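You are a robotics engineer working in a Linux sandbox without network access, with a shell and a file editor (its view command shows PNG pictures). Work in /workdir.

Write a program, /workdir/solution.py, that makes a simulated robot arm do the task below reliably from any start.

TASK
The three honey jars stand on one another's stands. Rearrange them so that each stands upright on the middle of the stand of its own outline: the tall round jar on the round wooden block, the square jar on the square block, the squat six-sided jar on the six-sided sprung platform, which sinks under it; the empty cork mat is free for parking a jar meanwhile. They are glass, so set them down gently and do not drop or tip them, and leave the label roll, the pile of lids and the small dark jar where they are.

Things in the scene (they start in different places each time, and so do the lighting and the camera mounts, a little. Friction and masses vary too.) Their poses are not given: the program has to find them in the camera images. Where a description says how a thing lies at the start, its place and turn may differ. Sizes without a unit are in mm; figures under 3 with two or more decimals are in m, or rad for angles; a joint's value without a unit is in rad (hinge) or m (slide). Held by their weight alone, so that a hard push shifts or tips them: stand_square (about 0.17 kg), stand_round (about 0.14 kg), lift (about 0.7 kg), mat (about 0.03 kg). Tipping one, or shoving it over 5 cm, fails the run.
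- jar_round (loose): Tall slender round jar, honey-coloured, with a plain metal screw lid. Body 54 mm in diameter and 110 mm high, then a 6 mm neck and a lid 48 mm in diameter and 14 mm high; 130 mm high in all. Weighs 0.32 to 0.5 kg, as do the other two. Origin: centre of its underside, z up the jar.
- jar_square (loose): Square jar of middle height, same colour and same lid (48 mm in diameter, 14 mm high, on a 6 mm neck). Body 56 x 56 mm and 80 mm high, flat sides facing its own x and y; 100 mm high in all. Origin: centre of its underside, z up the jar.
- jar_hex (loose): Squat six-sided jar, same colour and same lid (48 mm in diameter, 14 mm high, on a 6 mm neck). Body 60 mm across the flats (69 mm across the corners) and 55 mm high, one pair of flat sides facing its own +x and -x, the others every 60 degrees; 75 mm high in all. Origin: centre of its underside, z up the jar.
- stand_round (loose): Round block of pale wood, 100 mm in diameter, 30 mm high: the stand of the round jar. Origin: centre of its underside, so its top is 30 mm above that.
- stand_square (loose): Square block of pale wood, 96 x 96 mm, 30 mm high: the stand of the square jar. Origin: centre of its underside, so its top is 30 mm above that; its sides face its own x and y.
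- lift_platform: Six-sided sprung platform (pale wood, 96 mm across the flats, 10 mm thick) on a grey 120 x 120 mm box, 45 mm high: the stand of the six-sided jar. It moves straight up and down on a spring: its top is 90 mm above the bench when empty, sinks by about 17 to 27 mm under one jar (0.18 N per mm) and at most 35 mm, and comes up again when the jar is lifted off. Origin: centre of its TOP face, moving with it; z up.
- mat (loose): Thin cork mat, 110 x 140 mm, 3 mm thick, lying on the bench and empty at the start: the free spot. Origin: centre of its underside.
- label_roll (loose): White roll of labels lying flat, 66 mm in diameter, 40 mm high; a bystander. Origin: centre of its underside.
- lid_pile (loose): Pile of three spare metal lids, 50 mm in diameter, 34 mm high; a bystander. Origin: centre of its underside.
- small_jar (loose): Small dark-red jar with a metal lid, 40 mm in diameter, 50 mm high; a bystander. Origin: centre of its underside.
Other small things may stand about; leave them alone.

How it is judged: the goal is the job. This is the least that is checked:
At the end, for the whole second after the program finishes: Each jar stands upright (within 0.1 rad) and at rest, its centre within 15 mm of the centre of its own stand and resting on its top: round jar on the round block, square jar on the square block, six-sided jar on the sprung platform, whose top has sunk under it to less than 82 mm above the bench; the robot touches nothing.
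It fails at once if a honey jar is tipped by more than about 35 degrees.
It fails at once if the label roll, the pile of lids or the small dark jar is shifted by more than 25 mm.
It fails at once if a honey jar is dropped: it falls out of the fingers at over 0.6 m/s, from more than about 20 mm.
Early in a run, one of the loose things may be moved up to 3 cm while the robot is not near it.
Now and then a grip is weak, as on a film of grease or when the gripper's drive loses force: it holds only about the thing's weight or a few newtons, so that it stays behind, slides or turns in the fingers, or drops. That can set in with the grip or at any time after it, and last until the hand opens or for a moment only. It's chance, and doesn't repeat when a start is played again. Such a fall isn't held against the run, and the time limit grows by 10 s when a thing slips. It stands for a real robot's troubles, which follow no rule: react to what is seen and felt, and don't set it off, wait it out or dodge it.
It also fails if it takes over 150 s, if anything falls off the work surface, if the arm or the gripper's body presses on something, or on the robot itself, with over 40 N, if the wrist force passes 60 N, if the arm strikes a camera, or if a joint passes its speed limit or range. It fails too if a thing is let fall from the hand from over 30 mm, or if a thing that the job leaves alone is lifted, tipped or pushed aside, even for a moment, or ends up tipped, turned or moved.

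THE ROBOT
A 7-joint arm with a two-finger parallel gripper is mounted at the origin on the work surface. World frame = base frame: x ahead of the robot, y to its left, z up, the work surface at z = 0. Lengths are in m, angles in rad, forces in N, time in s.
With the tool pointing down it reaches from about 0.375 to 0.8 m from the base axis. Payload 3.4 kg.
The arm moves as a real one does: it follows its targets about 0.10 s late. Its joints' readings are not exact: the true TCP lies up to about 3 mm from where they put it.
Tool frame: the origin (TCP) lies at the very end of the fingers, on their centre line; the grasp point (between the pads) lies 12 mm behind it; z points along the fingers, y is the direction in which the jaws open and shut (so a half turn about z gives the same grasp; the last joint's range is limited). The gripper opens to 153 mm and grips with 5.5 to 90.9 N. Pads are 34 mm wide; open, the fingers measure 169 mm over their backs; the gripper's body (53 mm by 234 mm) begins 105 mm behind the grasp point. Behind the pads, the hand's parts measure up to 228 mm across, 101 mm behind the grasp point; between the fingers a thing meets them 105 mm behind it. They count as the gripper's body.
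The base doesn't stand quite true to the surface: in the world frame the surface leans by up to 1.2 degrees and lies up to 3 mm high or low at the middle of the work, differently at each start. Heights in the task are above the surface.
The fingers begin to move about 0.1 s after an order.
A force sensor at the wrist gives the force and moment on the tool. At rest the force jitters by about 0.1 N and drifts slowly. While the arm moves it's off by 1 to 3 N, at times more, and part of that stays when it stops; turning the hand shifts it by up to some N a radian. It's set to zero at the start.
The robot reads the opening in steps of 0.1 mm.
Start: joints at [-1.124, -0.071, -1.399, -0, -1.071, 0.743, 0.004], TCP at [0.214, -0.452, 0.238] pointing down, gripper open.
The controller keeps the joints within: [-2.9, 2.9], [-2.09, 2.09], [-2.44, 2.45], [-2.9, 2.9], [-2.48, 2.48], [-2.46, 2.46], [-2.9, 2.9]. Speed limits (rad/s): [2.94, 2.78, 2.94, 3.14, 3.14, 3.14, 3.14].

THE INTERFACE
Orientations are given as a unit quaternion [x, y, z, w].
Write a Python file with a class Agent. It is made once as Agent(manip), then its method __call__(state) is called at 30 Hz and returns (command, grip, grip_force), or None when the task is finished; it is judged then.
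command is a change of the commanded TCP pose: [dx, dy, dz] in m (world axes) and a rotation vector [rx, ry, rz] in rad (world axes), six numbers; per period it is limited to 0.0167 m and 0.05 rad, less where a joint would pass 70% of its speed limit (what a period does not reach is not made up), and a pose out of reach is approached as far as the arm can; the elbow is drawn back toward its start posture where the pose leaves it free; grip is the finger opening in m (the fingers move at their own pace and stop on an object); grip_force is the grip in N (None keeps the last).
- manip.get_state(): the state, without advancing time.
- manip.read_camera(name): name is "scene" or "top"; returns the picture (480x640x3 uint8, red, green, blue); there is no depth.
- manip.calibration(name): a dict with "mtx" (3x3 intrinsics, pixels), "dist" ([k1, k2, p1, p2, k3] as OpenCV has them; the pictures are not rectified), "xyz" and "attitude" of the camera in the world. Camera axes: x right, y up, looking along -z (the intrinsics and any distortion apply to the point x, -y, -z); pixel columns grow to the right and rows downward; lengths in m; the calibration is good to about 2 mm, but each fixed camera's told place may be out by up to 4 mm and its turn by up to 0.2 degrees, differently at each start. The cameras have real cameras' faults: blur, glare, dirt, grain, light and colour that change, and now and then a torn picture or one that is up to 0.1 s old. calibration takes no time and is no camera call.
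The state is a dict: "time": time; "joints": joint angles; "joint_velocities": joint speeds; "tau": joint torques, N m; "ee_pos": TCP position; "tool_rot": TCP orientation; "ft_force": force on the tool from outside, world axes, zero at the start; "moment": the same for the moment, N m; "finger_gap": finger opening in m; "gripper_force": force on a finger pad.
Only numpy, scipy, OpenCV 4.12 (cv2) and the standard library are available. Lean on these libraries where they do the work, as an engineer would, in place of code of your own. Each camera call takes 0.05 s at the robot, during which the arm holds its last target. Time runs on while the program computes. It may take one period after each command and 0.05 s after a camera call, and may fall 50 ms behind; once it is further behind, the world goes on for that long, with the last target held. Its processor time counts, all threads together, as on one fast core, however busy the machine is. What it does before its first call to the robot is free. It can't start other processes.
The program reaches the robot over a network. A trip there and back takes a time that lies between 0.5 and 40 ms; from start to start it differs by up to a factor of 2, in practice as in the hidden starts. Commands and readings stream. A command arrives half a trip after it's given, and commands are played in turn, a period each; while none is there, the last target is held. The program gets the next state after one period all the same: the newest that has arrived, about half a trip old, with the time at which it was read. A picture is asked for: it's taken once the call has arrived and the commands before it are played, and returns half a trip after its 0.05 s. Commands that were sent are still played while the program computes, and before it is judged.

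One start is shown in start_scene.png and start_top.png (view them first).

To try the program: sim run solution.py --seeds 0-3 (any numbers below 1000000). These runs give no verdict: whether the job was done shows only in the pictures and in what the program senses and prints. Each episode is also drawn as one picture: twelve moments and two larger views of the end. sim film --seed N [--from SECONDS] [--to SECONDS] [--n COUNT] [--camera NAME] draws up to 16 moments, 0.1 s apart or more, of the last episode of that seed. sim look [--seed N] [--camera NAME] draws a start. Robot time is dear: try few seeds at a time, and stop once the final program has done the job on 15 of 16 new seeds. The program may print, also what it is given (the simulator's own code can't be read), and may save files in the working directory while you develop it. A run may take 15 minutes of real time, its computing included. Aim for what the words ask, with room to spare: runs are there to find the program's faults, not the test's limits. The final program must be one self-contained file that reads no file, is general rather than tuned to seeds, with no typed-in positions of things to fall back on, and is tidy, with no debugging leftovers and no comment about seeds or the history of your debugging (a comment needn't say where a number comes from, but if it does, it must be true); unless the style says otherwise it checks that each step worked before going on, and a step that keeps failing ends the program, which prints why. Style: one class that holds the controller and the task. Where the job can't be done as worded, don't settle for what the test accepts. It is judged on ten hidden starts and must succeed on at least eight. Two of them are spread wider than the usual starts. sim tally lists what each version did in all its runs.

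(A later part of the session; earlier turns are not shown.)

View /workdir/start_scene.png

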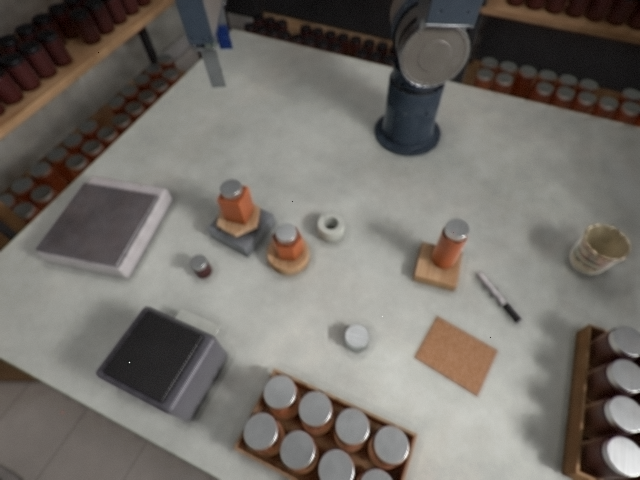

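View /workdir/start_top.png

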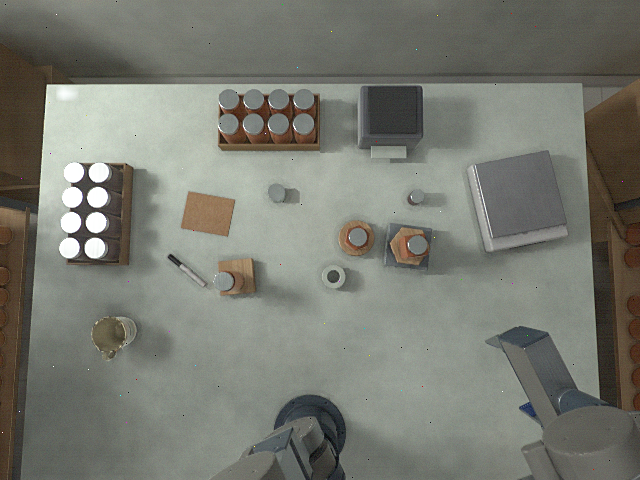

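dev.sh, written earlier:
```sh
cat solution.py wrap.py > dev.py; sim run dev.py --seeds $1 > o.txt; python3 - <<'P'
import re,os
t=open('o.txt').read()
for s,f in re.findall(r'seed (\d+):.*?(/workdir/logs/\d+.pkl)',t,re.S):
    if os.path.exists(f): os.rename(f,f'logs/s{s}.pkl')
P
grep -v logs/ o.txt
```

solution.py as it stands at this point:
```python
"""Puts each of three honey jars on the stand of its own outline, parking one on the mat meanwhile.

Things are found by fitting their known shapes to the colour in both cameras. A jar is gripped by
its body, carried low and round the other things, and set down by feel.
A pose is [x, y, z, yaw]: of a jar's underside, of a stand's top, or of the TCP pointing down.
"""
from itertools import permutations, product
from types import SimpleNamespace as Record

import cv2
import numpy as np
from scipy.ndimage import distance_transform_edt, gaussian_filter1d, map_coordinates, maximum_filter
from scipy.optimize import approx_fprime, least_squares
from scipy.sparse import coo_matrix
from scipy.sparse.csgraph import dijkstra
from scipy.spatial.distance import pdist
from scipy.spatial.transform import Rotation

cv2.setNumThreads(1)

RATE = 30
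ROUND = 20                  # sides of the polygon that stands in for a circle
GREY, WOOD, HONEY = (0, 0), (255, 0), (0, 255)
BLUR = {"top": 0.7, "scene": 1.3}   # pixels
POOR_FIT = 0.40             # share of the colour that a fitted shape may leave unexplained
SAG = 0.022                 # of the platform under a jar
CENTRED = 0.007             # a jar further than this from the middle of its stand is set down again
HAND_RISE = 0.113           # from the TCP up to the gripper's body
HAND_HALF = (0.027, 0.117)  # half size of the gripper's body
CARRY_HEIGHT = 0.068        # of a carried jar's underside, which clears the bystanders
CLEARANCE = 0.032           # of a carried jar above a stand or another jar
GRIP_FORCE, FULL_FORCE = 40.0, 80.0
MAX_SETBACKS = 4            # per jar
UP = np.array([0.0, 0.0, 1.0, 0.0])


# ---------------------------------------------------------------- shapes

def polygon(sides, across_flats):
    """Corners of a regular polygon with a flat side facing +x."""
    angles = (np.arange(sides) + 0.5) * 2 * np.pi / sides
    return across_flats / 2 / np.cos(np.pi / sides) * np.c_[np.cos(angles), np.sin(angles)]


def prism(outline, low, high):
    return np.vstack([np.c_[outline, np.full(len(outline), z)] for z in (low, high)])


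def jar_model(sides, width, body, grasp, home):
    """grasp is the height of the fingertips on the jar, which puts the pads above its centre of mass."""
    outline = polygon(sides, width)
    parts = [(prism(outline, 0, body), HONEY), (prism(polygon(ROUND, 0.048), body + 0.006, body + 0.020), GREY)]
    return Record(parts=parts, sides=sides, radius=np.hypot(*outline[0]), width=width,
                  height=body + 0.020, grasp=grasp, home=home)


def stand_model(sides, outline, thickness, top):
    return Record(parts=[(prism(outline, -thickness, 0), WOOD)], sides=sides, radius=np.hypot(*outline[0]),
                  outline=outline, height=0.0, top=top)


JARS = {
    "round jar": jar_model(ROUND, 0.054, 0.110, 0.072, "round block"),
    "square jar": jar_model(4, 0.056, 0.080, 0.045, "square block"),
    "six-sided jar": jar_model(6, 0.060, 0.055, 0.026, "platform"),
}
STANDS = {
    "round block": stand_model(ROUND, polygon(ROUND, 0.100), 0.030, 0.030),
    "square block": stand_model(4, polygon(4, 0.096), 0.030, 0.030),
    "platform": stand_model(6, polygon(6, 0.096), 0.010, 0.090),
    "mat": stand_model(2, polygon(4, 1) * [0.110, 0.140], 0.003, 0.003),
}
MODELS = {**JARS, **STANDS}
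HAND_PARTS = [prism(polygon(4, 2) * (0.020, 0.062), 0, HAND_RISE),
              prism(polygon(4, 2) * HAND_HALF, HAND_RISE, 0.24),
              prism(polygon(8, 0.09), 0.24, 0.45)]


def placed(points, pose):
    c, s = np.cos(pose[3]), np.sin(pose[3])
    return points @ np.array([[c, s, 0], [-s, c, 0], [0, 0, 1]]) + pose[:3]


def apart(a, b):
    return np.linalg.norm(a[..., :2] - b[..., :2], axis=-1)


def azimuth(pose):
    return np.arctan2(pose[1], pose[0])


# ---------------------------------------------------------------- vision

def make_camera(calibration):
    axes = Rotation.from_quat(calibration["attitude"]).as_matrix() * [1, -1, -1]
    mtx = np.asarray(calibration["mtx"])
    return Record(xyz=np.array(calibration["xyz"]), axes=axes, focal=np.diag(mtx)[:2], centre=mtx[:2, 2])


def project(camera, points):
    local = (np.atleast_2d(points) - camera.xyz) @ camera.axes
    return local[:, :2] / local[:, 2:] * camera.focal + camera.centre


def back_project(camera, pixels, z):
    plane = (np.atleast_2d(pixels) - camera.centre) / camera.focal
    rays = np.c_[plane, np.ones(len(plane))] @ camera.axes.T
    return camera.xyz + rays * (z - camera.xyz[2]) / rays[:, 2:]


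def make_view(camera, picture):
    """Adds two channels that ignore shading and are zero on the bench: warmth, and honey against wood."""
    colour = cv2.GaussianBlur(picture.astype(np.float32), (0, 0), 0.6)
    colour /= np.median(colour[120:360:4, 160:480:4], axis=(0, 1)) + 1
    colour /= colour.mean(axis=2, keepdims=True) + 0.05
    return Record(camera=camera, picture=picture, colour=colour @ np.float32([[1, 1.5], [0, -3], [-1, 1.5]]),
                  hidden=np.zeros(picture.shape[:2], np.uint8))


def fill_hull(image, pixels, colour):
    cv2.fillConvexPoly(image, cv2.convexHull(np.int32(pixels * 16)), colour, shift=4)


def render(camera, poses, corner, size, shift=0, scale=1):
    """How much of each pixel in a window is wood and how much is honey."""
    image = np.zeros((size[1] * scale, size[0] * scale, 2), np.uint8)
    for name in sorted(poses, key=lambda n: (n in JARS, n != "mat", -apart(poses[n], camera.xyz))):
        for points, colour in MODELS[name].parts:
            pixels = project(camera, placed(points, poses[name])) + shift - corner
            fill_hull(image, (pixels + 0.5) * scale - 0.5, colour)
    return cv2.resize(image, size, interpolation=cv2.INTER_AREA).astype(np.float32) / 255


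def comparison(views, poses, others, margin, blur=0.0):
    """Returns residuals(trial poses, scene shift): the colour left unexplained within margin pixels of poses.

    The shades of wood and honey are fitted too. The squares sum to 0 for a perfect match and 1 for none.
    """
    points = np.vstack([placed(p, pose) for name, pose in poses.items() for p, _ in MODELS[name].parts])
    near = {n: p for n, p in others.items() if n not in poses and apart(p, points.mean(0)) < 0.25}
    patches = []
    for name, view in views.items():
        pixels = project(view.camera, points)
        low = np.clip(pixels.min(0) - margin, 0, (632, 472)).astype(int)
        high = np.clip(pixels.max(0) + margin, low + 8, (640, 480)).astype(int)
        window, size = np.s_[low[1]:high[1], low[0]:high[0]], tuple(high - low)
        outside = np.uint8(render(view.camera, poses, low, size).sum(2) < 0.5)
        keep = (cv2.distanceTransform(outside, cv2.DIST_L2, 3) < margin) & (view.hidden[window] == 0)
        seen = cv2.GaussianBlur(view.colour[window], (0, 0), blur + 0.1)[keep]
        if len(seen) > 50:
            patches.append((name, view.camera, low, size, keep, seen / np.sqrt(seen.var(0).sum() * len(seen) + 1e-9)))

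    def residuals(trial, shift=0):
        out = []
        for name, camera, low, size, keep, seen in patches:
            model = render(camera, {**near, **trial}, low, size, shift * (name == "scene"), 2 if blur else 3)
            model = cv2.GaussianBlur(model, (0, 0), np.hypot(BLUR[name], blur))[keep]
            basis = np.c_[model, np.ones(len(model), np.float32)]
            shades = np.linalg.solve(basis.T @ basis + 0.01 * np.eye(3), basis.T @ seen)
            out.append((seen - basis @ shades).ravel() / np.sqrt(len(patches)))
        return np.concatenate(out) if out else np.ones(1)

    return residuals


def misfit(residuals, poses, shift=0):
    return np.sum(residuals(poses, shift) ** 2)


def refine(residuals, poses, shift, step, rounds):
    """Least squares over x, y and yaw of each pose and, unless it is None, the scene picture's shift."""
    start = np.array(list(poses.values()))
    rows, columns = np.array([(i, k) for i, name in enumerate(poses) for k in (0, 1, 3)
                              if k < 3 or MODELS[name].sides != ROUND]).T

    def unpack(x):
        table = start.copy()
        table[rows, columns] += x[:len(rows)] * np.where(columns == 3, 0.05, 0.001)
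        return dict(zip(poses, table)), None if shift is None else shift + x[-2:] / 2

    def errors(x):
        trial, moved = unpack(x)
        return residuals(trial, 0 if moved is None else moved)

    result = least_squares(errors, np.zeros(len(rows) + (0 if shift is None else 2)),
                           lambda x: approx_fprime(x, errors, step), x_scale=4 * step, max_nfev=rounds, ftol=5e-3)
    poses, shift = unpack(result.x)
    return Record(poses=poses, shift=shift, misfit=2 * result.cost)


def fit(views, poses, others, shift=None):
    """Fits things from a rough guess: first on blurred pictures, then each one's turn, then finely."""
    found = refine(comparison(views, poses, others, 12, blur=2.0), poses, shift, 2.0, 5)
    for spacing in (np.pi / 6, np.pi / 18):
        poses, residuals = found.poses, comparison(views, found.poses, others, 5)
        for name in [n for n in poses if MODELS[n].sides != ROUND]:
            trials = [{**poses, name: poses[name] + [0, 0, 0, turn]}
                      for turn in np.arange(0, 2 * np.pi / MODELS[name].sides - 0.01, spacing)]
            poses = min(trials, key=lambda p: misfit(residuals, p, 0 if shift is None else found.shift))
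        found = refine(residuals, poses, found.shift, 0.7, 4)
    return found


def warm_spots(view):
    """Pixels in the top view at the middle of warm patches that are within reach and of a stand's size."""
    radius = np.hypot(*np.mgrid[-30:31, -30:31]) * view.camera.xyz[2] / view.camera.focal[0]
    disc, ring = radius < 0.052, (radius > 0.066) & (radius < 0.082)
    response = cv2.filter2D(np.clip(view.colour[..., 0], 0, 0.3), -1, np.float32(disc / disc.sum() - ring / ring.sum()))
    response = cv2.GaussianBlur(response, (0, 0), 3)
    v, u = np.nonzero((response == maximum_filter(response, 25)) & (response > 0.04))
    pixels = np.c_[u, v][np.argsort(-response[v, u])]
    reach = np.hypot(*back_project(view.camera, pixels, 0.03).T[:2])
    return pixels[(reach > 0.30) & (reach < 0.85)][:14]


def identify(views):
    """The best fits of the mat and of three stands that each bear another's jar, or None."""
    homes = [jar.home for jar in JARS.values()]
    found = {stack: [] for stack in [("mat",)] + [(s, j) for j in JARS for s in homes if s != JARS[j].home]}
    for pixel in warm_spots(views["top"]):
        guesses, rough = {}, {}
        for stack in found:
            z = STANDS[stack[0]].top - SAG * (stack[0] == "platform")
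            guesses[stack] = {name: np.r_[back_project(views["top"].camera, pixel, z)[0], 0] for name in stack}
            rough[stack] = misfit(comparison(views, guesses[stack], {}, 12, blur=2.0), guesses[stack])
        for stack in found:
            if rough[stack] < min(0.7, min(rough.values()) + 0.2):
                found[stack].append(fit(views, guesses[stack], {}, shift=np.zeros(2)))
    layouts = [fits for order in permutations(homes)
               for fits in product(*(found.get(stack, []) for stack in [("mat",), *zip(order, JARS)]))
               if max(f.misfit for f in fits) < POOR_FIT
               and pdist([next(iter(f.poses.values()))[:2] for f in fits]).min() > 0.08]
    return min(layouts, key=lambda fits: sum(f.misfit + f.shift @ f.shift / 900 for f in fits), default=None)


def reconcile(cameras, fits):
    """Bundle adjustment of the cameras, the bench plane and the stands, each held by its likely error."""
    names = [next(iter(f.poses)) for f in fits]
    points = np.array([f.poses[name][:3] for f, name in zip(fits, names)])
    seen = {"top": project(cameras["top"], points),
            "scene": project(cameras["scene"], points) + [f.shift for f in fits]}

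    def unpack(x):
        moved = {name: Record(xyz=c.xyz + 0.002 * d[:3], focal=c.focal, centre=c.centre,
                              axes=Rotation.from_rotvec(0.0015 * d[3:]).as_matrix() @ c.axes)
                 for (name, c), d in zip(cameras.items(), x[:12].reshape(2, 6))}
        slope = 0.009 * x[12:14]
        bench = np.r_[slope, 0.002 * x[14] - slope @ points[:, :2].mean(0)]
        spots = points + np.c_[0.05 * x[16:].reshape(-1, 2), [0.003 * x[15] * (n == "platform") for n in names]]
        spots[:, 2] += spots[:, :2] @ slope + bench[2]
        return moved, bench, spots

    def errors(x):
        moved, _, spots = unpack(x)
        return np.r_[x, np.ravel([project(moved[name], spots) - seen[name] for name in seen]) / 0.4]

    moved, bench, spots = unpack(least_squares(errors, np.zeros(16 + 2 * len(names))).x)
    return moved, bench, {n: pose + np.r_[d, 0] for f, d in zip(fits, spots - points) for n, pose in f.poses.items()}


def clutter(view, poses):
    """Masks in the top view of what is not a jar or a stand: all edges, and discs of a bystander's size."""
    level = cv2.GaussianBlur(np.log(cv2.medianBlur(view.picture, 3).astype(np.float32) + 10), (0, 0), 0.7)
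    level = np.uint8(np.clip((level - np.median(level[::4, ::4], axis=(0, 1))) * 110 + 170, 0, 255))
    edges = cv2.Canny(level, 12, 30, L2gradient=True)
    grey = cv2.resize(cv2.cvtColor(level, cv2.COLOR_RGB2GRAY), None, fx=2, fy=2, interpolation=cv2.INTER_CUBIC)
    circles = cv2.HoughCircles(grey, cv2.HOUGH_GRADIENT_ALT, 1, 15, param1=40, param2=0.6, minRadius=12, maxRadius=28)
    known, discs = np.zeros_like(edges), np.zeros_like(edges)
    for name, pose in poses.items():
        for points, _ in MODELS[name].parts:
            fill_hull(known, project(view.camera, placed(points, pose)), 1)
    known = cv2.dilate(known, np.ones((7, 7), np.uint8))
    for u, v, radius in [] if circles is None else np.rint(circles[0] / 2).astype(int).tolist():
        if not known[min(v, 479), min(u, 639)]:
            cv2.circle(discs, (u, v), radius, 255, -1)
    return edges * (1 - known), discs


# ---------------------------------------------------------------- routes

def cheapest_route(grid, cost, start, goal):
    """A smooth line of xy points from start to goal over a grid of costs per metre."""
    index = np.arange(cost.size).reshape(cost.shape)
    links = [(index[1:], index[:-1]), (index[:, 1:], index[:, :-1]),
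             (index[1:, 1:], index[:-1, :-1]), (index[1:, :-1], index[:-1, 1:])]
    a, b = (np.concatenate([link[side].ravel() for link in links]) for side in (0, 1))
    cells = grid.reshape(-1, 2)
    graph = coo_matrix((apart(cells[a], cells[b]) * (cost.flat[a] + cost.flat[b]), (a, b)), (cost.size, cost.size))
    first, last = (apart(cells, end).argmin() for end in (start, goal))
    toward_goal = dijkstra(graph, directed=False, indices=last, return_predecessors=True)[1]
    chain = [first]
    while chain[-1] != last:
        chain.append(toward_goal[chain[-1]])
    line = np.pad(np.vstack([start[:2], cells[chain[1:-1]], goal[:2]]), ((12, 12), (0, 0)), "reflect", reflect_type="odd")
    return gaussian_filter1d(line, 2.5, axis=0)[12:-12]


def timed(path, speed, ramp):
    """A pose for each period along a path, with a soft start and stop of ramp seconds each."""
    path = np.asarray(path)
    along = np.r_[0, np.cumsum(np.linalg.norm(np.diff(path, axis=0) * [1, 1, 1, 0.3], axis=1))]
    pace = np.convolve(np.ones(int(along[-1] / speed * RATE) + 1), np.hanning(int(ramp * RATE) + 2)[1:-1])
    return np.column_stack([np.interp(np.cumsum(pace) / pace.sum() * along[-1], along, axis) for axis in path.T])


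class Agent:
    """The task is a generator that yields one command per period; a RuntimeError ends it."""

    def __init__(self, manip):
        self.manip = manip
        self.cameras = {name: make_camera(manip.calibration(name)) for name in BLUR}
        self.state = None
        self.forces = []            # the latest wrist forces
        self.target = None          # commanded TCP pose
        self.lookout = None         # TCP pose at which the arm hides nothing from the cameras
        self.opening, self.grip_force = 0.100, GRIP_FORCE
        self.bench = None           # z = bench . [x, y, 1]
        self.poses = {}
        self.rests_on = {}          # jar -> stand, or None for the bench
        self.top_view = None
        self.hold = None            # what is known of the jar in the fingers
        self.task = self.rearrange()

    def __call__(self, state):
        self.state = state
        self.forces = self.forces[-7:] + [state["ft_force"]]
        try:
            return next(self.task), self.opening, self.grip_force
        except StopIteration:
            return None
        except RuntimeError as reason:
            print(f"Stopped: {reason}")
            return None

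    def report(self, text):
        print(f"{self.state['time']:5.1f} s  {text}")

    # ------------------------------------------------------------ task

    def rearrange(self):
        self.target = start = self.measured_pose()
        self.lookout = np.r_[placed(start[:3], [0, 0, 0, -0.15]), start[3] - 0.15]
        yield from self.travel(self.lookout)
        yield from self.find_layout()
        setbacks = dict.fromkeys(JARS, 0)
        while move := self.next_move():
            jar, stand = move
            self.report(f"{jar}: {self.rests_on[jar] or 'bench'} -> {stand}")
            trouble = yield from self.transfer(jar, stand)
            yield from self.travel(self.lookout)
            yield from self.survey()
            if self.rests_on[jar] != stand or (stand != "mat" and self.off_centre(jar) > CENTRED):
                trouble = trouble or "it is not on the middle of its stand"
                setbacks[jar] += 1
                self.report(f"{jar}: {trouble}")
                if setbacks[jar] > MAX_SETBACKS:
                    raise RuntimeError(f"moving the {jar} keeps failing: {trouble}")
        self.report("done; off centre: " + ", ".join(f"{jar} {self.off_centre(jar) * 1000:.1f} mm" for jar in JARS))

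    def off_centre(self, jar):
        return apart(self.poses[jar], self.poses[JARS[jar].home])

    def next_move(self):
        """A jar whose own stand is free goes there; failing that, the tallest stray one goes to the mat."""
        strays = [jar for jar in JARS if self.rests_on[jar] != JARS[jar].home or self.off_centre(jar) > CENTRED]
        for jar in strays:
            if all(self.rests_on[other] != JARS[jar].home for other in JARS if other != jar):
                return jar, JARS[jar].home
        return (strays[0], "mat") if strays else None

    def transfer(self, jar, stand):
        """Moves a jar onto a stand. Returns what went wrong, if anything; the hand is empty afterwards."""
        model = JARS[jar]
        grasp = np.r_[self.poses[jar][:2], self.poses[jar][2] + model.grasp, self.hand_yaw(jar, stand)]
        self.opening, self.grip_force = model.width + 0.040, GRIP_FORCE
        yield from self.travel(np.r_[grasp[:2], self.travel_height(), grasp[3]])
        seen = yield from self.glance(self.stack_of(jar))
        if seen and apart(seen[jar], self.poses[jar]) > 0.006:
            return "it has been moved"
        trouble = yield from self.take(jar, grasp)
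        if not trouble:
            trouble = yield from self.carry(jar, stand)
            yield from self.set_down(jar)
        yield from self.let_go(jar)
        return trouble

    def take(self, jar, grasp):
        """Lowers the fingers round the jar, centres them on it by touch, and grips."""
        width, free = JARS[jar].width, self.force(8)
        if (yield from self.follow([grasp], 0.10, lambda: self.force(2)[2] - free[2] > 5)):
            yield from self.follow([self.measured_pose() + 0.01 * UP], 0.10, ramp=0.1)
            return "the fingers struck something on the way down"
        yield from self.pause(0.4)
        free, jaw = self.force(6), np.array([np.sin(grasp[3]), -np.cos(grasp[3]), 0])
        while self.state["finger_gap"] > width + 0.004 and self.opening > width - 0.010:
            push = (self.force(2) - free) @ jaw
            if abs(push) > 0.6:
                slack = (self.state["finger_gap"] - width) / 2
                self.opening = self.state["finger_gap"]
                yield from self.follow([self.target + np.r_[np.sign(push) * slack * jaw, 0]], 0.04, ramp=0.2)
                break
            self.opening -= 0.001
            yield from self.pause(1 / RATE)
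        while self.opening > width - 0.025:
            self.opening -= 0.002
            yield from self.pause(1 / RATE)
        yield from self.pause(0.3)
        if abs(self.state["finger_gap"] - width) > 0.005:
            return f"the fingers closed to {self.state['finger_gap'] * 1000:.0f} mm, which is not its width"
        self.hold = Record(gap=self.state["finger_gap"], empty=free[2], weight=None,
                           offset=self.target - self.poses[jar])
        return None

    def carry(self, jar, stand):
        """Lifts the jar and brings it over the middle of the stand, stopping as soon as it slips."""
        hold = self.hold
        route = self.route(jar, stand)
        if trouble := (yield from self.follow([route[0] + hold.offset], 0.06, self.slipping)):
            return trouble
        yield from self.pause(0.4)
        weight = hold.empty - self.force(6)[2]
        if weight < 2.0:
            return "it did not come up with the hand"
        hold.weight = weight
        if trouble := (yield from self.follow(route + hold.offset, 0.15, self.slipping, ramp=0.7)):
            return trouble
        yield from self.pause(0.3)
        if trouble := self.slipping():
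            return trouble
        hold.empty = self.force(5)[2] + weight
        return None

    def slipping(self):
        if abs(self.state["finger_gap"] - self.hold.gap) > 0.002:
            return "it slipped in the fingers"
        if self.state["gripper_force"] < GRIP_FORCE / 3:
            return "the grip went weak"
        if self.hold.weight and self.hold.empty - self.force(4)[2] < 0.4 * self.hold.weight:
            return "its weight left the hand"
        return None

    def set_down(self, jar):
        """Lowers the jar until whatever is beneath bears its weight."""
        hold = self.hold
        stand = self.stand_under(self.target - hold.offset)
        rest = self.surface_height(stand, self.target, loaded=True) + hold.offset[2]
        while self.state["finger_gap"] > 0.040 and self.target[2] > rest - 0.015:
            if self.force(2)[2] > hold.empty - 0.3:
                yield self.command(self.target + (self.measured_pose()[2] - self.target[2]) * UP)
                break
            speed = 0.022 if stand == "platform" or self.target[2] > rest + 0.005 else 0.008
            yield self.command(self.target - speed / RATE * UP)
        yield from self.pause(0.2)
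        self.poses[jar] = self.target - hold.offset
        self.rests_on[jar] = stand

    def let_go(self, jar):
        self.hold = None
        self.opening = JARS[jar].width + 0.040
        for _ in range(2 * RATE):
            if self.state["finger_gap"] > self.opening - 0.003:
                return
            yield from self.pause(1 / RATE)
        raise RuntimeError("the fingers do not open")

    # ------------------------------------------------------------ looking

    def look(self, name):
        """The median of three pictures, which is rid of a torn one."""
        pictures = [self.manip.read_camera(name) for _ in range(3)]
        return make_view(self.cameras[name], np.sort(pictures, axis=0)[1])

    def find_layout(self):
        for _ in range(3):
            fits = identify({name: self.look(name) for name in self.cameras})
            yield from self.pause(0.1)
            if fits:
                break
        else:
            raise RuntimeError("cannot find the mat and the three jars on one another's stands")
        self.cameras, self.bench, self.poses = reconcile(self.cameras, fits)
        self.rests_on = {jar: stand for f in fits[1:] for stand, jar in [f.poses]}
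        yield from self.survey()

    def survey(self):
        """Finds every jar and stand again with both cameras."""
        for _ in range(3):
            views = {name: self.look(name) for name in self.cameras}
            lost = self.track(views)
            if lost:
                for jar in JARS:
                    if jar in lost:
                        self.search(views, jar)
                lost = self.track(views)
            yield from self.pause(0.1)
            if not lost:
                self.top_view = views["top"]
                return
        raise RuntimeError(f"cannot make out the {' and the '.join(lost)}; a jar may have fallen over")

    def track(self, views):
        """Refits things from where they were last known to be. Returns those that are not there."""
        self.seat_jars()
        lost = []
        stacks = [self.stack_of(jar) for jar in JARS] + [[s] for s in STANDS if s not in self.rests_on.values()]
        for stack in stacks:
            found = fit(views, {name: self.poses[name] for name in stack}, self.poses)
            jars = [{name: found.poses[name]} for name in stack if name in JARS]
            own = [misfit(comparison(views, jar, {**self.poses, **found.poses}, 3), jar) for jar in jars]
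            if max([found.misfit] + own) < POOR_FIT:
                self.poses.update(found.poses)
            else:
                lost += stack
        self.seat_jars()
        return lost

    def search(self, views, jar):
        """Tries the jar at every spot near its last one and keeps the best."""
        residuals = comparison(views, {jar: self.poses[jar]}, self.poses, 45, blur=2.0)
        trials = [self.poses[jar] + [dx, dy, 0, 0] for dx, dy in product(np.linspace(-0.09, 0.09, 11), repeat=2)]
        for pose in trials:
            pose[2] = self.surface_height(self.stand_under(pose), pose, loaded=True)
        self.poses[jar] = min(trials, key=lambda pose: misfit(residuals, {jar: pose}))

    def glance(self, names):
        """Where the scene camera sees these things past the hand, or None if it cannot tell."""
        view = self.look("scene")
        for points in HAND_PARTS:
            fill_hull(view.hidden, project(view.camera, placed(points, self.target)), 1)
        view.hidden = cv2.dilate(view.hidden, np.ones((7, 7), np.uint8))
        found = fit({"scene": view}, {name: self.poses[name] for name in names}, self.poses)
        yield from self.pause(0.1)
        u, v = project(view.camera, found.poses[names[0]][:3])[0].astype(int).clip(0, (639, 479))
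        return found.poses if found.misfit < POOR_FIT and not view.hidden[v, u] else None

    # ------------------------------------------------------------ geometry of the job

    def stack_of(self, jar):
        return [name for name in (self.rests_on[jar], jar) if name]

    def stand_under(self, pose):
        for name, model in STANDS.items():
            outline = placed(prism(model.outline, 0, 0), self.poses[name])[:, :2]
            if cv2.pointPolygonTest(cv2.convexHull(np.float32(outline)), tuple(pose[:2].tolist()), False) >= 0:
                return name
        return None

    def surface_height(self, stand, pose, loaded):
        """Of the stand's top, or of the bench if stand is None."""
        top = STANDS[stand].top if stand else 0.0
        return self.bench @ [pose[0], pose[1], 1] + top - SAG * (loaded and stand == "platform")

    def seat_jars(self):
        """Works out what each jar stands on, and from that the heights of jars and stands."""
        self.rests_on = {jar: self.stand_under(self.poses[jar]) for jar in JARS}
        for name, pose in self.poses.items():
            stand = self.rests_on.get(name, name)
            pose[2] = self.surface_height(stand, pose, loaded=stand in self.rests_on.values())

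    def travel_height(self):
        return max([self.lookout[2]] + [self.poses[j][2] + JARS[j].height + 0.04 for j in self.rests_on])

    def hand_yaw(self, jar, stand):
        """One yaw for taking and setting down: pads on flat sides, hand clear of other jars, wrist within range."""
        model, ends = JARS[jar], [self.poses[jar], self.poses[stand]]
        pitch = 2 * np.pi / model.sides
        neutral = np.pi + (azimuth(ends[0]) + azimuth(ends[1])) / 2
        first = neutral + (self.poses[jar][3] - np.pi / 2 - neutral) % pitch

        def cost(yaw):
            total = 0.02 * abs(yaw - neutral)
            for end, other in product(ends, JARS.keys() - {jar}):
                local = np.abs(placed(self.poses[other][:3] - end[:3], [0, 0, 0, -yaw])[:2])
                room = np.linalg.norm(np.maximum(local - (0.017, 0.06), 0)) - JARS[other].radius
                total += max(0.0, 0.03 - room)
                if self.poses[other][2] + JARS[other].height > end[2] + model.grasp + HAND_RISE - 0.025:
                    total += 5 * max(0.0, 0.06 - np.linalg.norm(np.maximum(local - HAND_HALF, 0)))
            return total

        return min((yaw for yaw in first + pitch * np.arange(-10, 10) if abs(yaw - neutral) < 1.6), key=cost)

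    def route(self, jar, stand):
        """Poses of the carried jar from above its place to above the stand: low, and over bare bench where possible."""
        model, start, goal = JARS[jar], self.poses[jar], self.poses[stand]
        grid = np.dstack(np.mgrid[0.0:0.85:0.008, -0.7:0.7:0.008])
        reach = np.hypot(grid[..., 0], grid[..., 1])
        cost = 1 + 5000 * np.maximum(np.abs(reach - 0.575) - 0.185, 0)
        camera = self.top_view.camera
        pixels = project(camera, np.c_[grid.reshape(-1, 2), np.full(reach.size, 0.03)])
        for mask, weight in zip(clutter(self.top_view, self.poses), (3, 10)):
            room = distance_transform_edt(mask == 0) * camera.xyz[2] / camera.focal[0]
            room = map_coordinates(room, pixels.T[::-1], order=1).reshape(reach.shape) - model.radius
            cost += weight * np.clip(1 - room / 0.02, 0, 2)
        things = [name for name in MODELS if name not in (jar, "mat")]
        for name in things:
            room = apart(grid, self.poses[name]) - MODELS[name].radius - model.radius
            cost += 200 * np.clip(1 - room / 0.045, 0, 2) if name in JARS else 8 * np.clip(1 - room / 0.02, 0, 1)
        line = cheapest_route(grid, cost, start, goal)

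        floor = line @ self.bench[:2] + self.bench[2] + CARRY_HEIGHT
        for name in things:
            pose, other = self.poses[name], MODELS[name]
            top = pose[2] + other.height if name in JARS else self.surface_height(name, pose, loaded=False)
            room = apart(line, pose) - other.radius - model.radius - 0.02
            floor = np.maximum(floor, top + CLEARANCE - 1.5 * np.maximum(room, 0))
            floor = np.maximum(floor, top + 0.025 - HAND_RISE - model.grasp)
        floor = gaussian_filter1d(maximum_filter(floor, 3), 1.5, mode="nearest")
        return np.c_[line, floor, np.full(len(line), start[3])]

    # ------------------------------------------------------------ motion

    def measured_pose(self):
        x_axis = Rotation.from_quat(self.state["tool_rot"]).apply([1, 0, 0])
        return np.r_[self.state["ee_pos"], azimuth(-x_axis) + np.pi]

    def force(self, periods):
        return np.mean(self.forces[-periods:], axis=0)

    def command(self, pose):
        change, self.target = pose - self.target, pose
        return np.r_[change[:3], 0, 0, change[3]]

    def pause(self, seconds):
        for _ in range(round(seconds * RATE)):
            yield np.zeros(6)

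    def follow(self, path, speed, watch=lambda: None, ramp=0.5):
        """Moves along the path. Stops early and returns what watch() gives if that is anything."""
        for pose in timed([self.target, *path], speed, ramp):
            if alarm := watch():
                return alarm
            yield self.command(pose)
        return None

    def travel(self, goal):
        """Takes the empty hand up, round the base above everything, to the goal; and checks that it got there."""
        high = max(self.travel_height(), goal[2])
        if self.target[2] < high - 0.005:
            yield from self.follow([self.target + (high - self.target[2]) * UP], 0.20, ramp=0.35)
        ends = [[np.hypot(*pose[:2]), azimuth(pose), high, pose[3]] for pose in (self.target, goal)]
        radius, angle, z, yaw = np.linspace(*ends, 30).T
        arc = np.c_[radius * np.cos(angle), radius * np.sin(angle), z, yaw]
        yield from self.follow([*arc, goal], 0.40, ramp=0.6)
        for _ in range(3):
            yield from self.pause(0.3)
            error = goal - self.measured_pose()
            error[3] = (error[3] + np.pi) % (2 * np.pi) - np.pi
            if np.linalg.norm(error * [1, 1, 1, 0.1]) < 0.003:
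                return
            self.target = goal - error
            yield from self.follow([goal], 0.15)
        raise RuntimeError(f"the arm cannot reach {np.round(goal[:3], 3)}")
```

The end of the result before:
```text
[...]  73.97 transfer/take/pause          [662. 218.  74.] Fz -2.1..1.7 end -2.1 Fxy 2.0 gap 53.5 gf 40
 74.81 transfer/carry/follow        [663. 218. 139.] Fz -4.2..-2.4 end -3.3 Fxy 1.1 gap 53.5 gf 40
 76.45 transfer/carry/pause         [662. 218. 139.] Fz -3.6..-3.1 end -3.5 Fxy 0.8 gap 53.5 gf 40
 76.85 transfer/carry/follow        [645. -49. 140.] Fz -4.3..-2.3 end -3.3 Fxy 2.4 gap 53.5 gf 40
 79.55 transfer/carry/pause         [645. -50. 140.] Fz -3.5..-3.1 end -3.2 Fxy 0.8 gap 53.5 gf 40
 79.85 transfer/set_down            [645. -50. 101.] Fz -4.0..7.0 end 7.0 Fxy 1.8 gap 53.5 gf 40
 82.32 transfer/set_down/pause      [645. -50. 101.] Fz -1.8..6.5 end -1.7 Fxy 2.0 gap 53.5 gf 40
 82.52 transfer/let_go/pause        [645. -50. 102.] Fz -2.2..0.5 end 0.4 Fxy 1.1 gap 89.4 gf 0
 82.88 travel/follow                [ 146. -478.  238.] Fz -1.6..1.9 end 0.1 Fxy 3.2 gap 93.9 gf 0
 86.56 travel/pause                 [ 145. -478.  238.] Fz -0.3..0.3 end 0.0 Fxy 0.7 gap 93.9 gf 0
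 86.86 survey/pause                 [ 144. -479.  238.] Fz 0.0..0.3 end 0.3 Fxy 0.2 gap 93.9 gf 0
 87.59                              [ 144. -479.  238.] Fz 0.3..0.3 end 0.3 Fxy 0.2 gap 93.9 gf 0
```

```bash
cd /workdir; python3 - <<'E'
s=open('solution.py').read()
s=s.replace("(self.measured_pose()[2] - self.target[2]) * UP)","(self.measured_pose()[2] - self.target[2] - 0.0006) * UP)")
open('solution.py','w').write(s)
E
bash dev.sh 2-9
```

```text
seed 2: ran (93.57 s, 3.57 s of it while the program computed)
  peaks (forces smoothed over 0.04 s; joint_speed as a share of its limit): {'wrist_N': 9.34, 'joint_speed': 0.26}
  printed:
           track [] {}
      4.2 s  round jar: square block -> mat
           glance {'square block': [-0.1, 0.8, 0.0], 'round jar': [-0.5, 1.2, 0.0]}
           track [] {}
     25.1 s  square jar: platform -> square block
           glance {'platform': [2.3, 0.5, 0.0], 'square jar': [-0.8, 1.0, 0.0]}
           track [] {'square jar': [1.8, -3.5]}
     44.4 s  six-sided jar: round block -> platform
           glance {'round block': [-0.4, 0.3, 0.0], 'six-sided jar': [-0.8, -0.9, 0.0]}
           track [] {'six-sided jar': [0.0, -2.3]}
     67.1 s  round jar: mat -> round block
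           glance {'mat': [0.4, 1.4, 0.0], 'round jar': [1.7, 3.3, 0.0]}
           track [] {}
     92.2 s  done; off centre: round jar 0.7 mm, square jar 4.3 mm, six-sided jar 2.9 mm
seed 3: ran (88.98 s, 4.08 s of it while the program computed)
  peaks (forces smoothed over 0.04 s; joint_speed as a share of its limit): {'wrist_N': 18.5, 'joint_speed': 0.27}
  printed:
           track [] {}
      5.0 s  round jar: square block -> mat
           glance {'square block': [-0.1, 0.3, 0.0], 'round jar': [0.3, 1.4, 0.0]}
           track [] {'round jar': [0.0, -2.6]}
     23.6 s  square jar: platform -> square block
           glance {'platform': [4.0, 0.5, 0.0], 'square jar': [-0.1, -0.3, 0.0]}
           track [] {}
     42.3 s  six-sided jar: round block -> platform
           glance {'round block': [0.6, -0.4, 0.0], 'six-sided jar': [-1.5, -0.3, 0.0]}
           track [] {}
     64.5 s  round jar: mat -> round block
           glance {'mat': [0.3, -0.7, 0.0], 'round jar': [2.3, 1.9, 0.0]}
           track [] {}
     87.7 s  done; off centre: round jar 1.4 mm, square jar 1.7 mm, six-sided jar 1.2 mm
seed 4: ran (104.1 s, 3.57 s of it while the program computed)
  peaks (forces smoothed over 0.04 s; joint_speed as a share of its limit): {'wrist_N': 7.93, 'joint_speed': 0.26}
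  printed:
           track [] {}
      4.2 s  round jar: square block -> mat
           glance {'square block': [0.5, -0.1, 0.0], 'round jar': [-0.3, 0.2, 0.0]}
           track [] {'round jar': [1.8, 2.2]}
     25.7 s  square jar: platform -> square block
           glance {'platform': [1.0, -0.4, 0.0], 'square jar': [-2.7, -1.5, 0.0]}
           track [] {'square jar': [0.1, -4.7]}
     46.1 s  six-sided jar: round block -> platform
           glance {'round block': [0.3, 0.7, 0.0], 'six-sided jar': [-1.6, 0.2, 0.0]}
           track [] {'six-sided jar': [0.1, 2.0]}
     60.8 s  six-sided jar: the grip went weak
     60.8 s  six-sided jar: round block -> platform
           glance {'round block': [-0.1, 0.3, 0.0], 'six-sided jar': [-1.5, -0.2, 0.0]}
           track [] {'six-sided jar': [-0.7, 1.8]}
     81.1 s  round jar: mat -> round block
           glance {'mat': [0.0, 0.0, 0.0], 'round jar': [0.0, 0.0, 0.0]}
           track [] {'round jar': [-1.0, 1.9]}
    102.7 s  done; off centre: round jar 1.5 mm, square jar 4.7 mm, six-sided jar 1.4 mm
seed 5: ran (92.52 s, 3.26 s of it while the program computed)
  peaks (forces smoothed over 0.04 s; joint_speed as a share of its limit): {'wrist_N': 13.49, 'joint_speed': 0.25}
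  printed:
           track [] {}
      4.0 s  round jar: square block -> mat
           glance {'square block': [-2.1, -1.6, 0.0], 'round jar': [-0.3, 0.5, 0.0]}
           track [] {'square block': [-1.0, -1.4]}
     26.2 s  square jar: platform -> square block
           glance {'platform': [3.3, 0.2, 0.0], 'square jar': [0.5, 1.1, 0.0]}
           track [] {}
     48.1 s  six-sided jar: round block -> platform
           glance {'round block': [1.5, 0.1, 0.0], 'six-sided jar': [0.3, -0.4, 0.0]}
           track [] {}
     67.5 s  round jar: mat -> round block
           glance {'mat': [-0.3, -0.4, 0.0], 'round jar': [1.7, 0.1, 0.0]}
           track [] {}
     91.2 s  done; off centre: round jar 1.3 mm, square jar 2.1 mm, six-sided jar 2.0 mm
seed 6: ran (94.62 s, 3.82 s of it while the program computed)
  peaks (forces smoothed over 0.04 s; joint_speed as a share of its limit): {'wrist_N': 6.93, 'joint_speed': 0.25}
  printed:
           track [] {}
      4.2 s  round jar: square block -> mat
           glance {'square block': [0.0, -0.0, 0.0], 'round jar': [-0.1, -0.0, 0.0]}
           track [] {'round jar': [-0.2, -2.2]}
     25.9 s  square jar: platform -> square block
           glance {'platform': [2.0, 1.3, 0.0], 'square jar': [-1.0, -0.9, 0.0]}
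           track [] {}
     44.2 s  six-sided jar: round block -> platform
           glance {'round block': [0.8, -0.3, 0.0], 'six-sided jar': [-0.6, 0.1, 0.0]}
           track [] {'six-sided jar': [3.6, -3.5]}
     68.4 s  round jar: mat -> round block
           glance {'mat': [-0.6, 0.2, 0.0], 'round jar': [-0.4, 1.4, 0.0]}
           track [] {'round jar': [-1.2, 0.9]}
     93.2 s  done; off centre: round jar 0.7 mm, square jar 0.6 mm, six-sided jar 6.7 mm
seed 7: ran (90.78 s, 3.32 s of it while the program computed)
  peaks (forces smoothed over 0.04 s; joint_speed as a share of its limit): {'wrist_N': 13.12, 'joint_speed': 0.25}
  printed:
           track [] {}
      4.1 s  round jar: square block -> mat
           glance {'square block': [0.6, -0.0, 0.0], 'round jar': [-0.5, 1.1, 0.0]}
           track [] {'round jar': [-0.2, 2.2]}
     25.4 s  square jar: platform -> square block
           glance {'platform': [3.1, 0.2, 0.0], 'square jar': [-0.2, -0.7, 0.0]}
           track [] {'square jar': [-0.9, 1.3]}
     45.2 s  six-sided jar: round block -> platform
           glance {'round block': [1.7, 0.8, 0.0], 'six-sided jar': [-0.8, -0.1, 0.0]}
           track [] {}
     64.2 s  round jar: mat -> round block
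           glance {'mat': [-0.5, -1.0, 0.0], 'round jar': [0.1, -1.1, 0.0]}
           track [] {'round jar': [1.4, -1.2]}
     89.5 s  done; off centre: round jar 1.8 mm, square jar 0.8 mm, six-sided jar 0.7 mm
seed 8: ran (96.89 s, 5.17 s of it while the program computed)
  peaks (forces smoothed over 0.04 s; joint_speed as a share of its limit): {'wrist_N': 13.28, 'joint_speed': 0.28}
  printed:
           track [] {}
      5.9 s  round jar: square block -> mat
           glance {'square block': [-0.6, -0.9, 0.0], 'round jar': [2.6, 0.7, 0.0]}
           track [] {}
     30.2 s  square jar: platform -> square block
           glance {'platform': [0.6, 0.5, 0.0], 'square jar': [-0.6, 1.6, 0.0]}
           track [] {}
     49.7 s  six-sided jar: round block -> platform
           glance {'round block': [0.7, -0.5, 0.0], 'six-sided jar': [-0.5, -0.4, 0.0]}
           track [] {'six-sided jar': [0.8, -1.9]}
     70.8 s  round jar: mat -> round block
           glance {'mat': [0.4, -0.5, 0.0], 'round jar': [-0.1, 2.4, 0.0]}
           track [] {'round jar': [2.4, -0.2]}
     95.5 s  done; off centre: round jar 2.6 mm, square jar 0.2 mm, six-sided jar 2.4 mm
seed 9: ran (107.42 s, 5.48 s of it while the program computed)
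  peaks (forces smoothed over 0.04 s; joint_speed as a share of its limit): {'wrist_N': 29.28, 'joint_speed': 0.28}
  printed:
           track ['round block', 'six-sided jar'] {}
           track ['round block', 'six-sided jar'] {}
           track ['round block', 'six-sided jar'] {}
           track ['round block', 'six-sided jar'] {}
           track [] {}
      6.7 s  round jar: square block -> mat
           glance {'square block': [0.3, -0.2, 0.0], 'round jar': [-0.7, 1.2, 0.0]}
           track [] {'round jar': [-0.0, 2.8]}
     28.5 s  square jar: platform -> square block
           glance {'platform': [2.3, 0.1, 0.0], 'square jar': [1.3, -0.0, 0.0]}
           track [] {'square jar': [-0.9, -1.8]}
     47.7 s  six-sided jar: round block -> platform
           glance {'round block': [0.1, 0.1, 0.0], 'six-sided jar': [-1.9, -0.3, 0.0]}
           track [] {'round block': [-1.3, -1.6], 'six-sided jar': [-0.3, -20.9]}
     63.1 s  six-sided jar: it slipped in the fingers
     63.1 s  six-sided jar: round block -> platform
           glance {'round block': [0.8, -0.2, 0.0], 'six-sided jar': [-3.2, -1.1, 0.0]}
           track [] {'six-sided jar': [0.2, -1.6]}
     84.5 s  round jar: mat -> round block
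           glance {'mat': [0.3, -0.5, 0.0], 'round jar': [0.5, -0.6, 0.0]}
           track [] {'round block': [0.3, 1.7]}
    106.0 s  done; off centre: round jar 1.7 mm, square jar 2.2 mm, six-sided jar 2.5 mm
seed 2 drawn, picture: /workdir/pics/film_31_2.png
seed 3 drawn, picture: /workdir/pics/film_31_3.png
seed 4 drawn, picture: /workdir/pics/film_31_4.png
seed 5 drawn, picture: /workdir/pics/film_31_5.png
seed 6 drawn, picture: /workdir/pics/film_31_6.png
seed 7 drawn, picture: /workdir/pics/film_31_7.png
seed 8 drawn, picture: /workdir/pics/film_31_8.png
seed 9 drawn, picture: /workdir/pics/film_31_9.png
8 run
```

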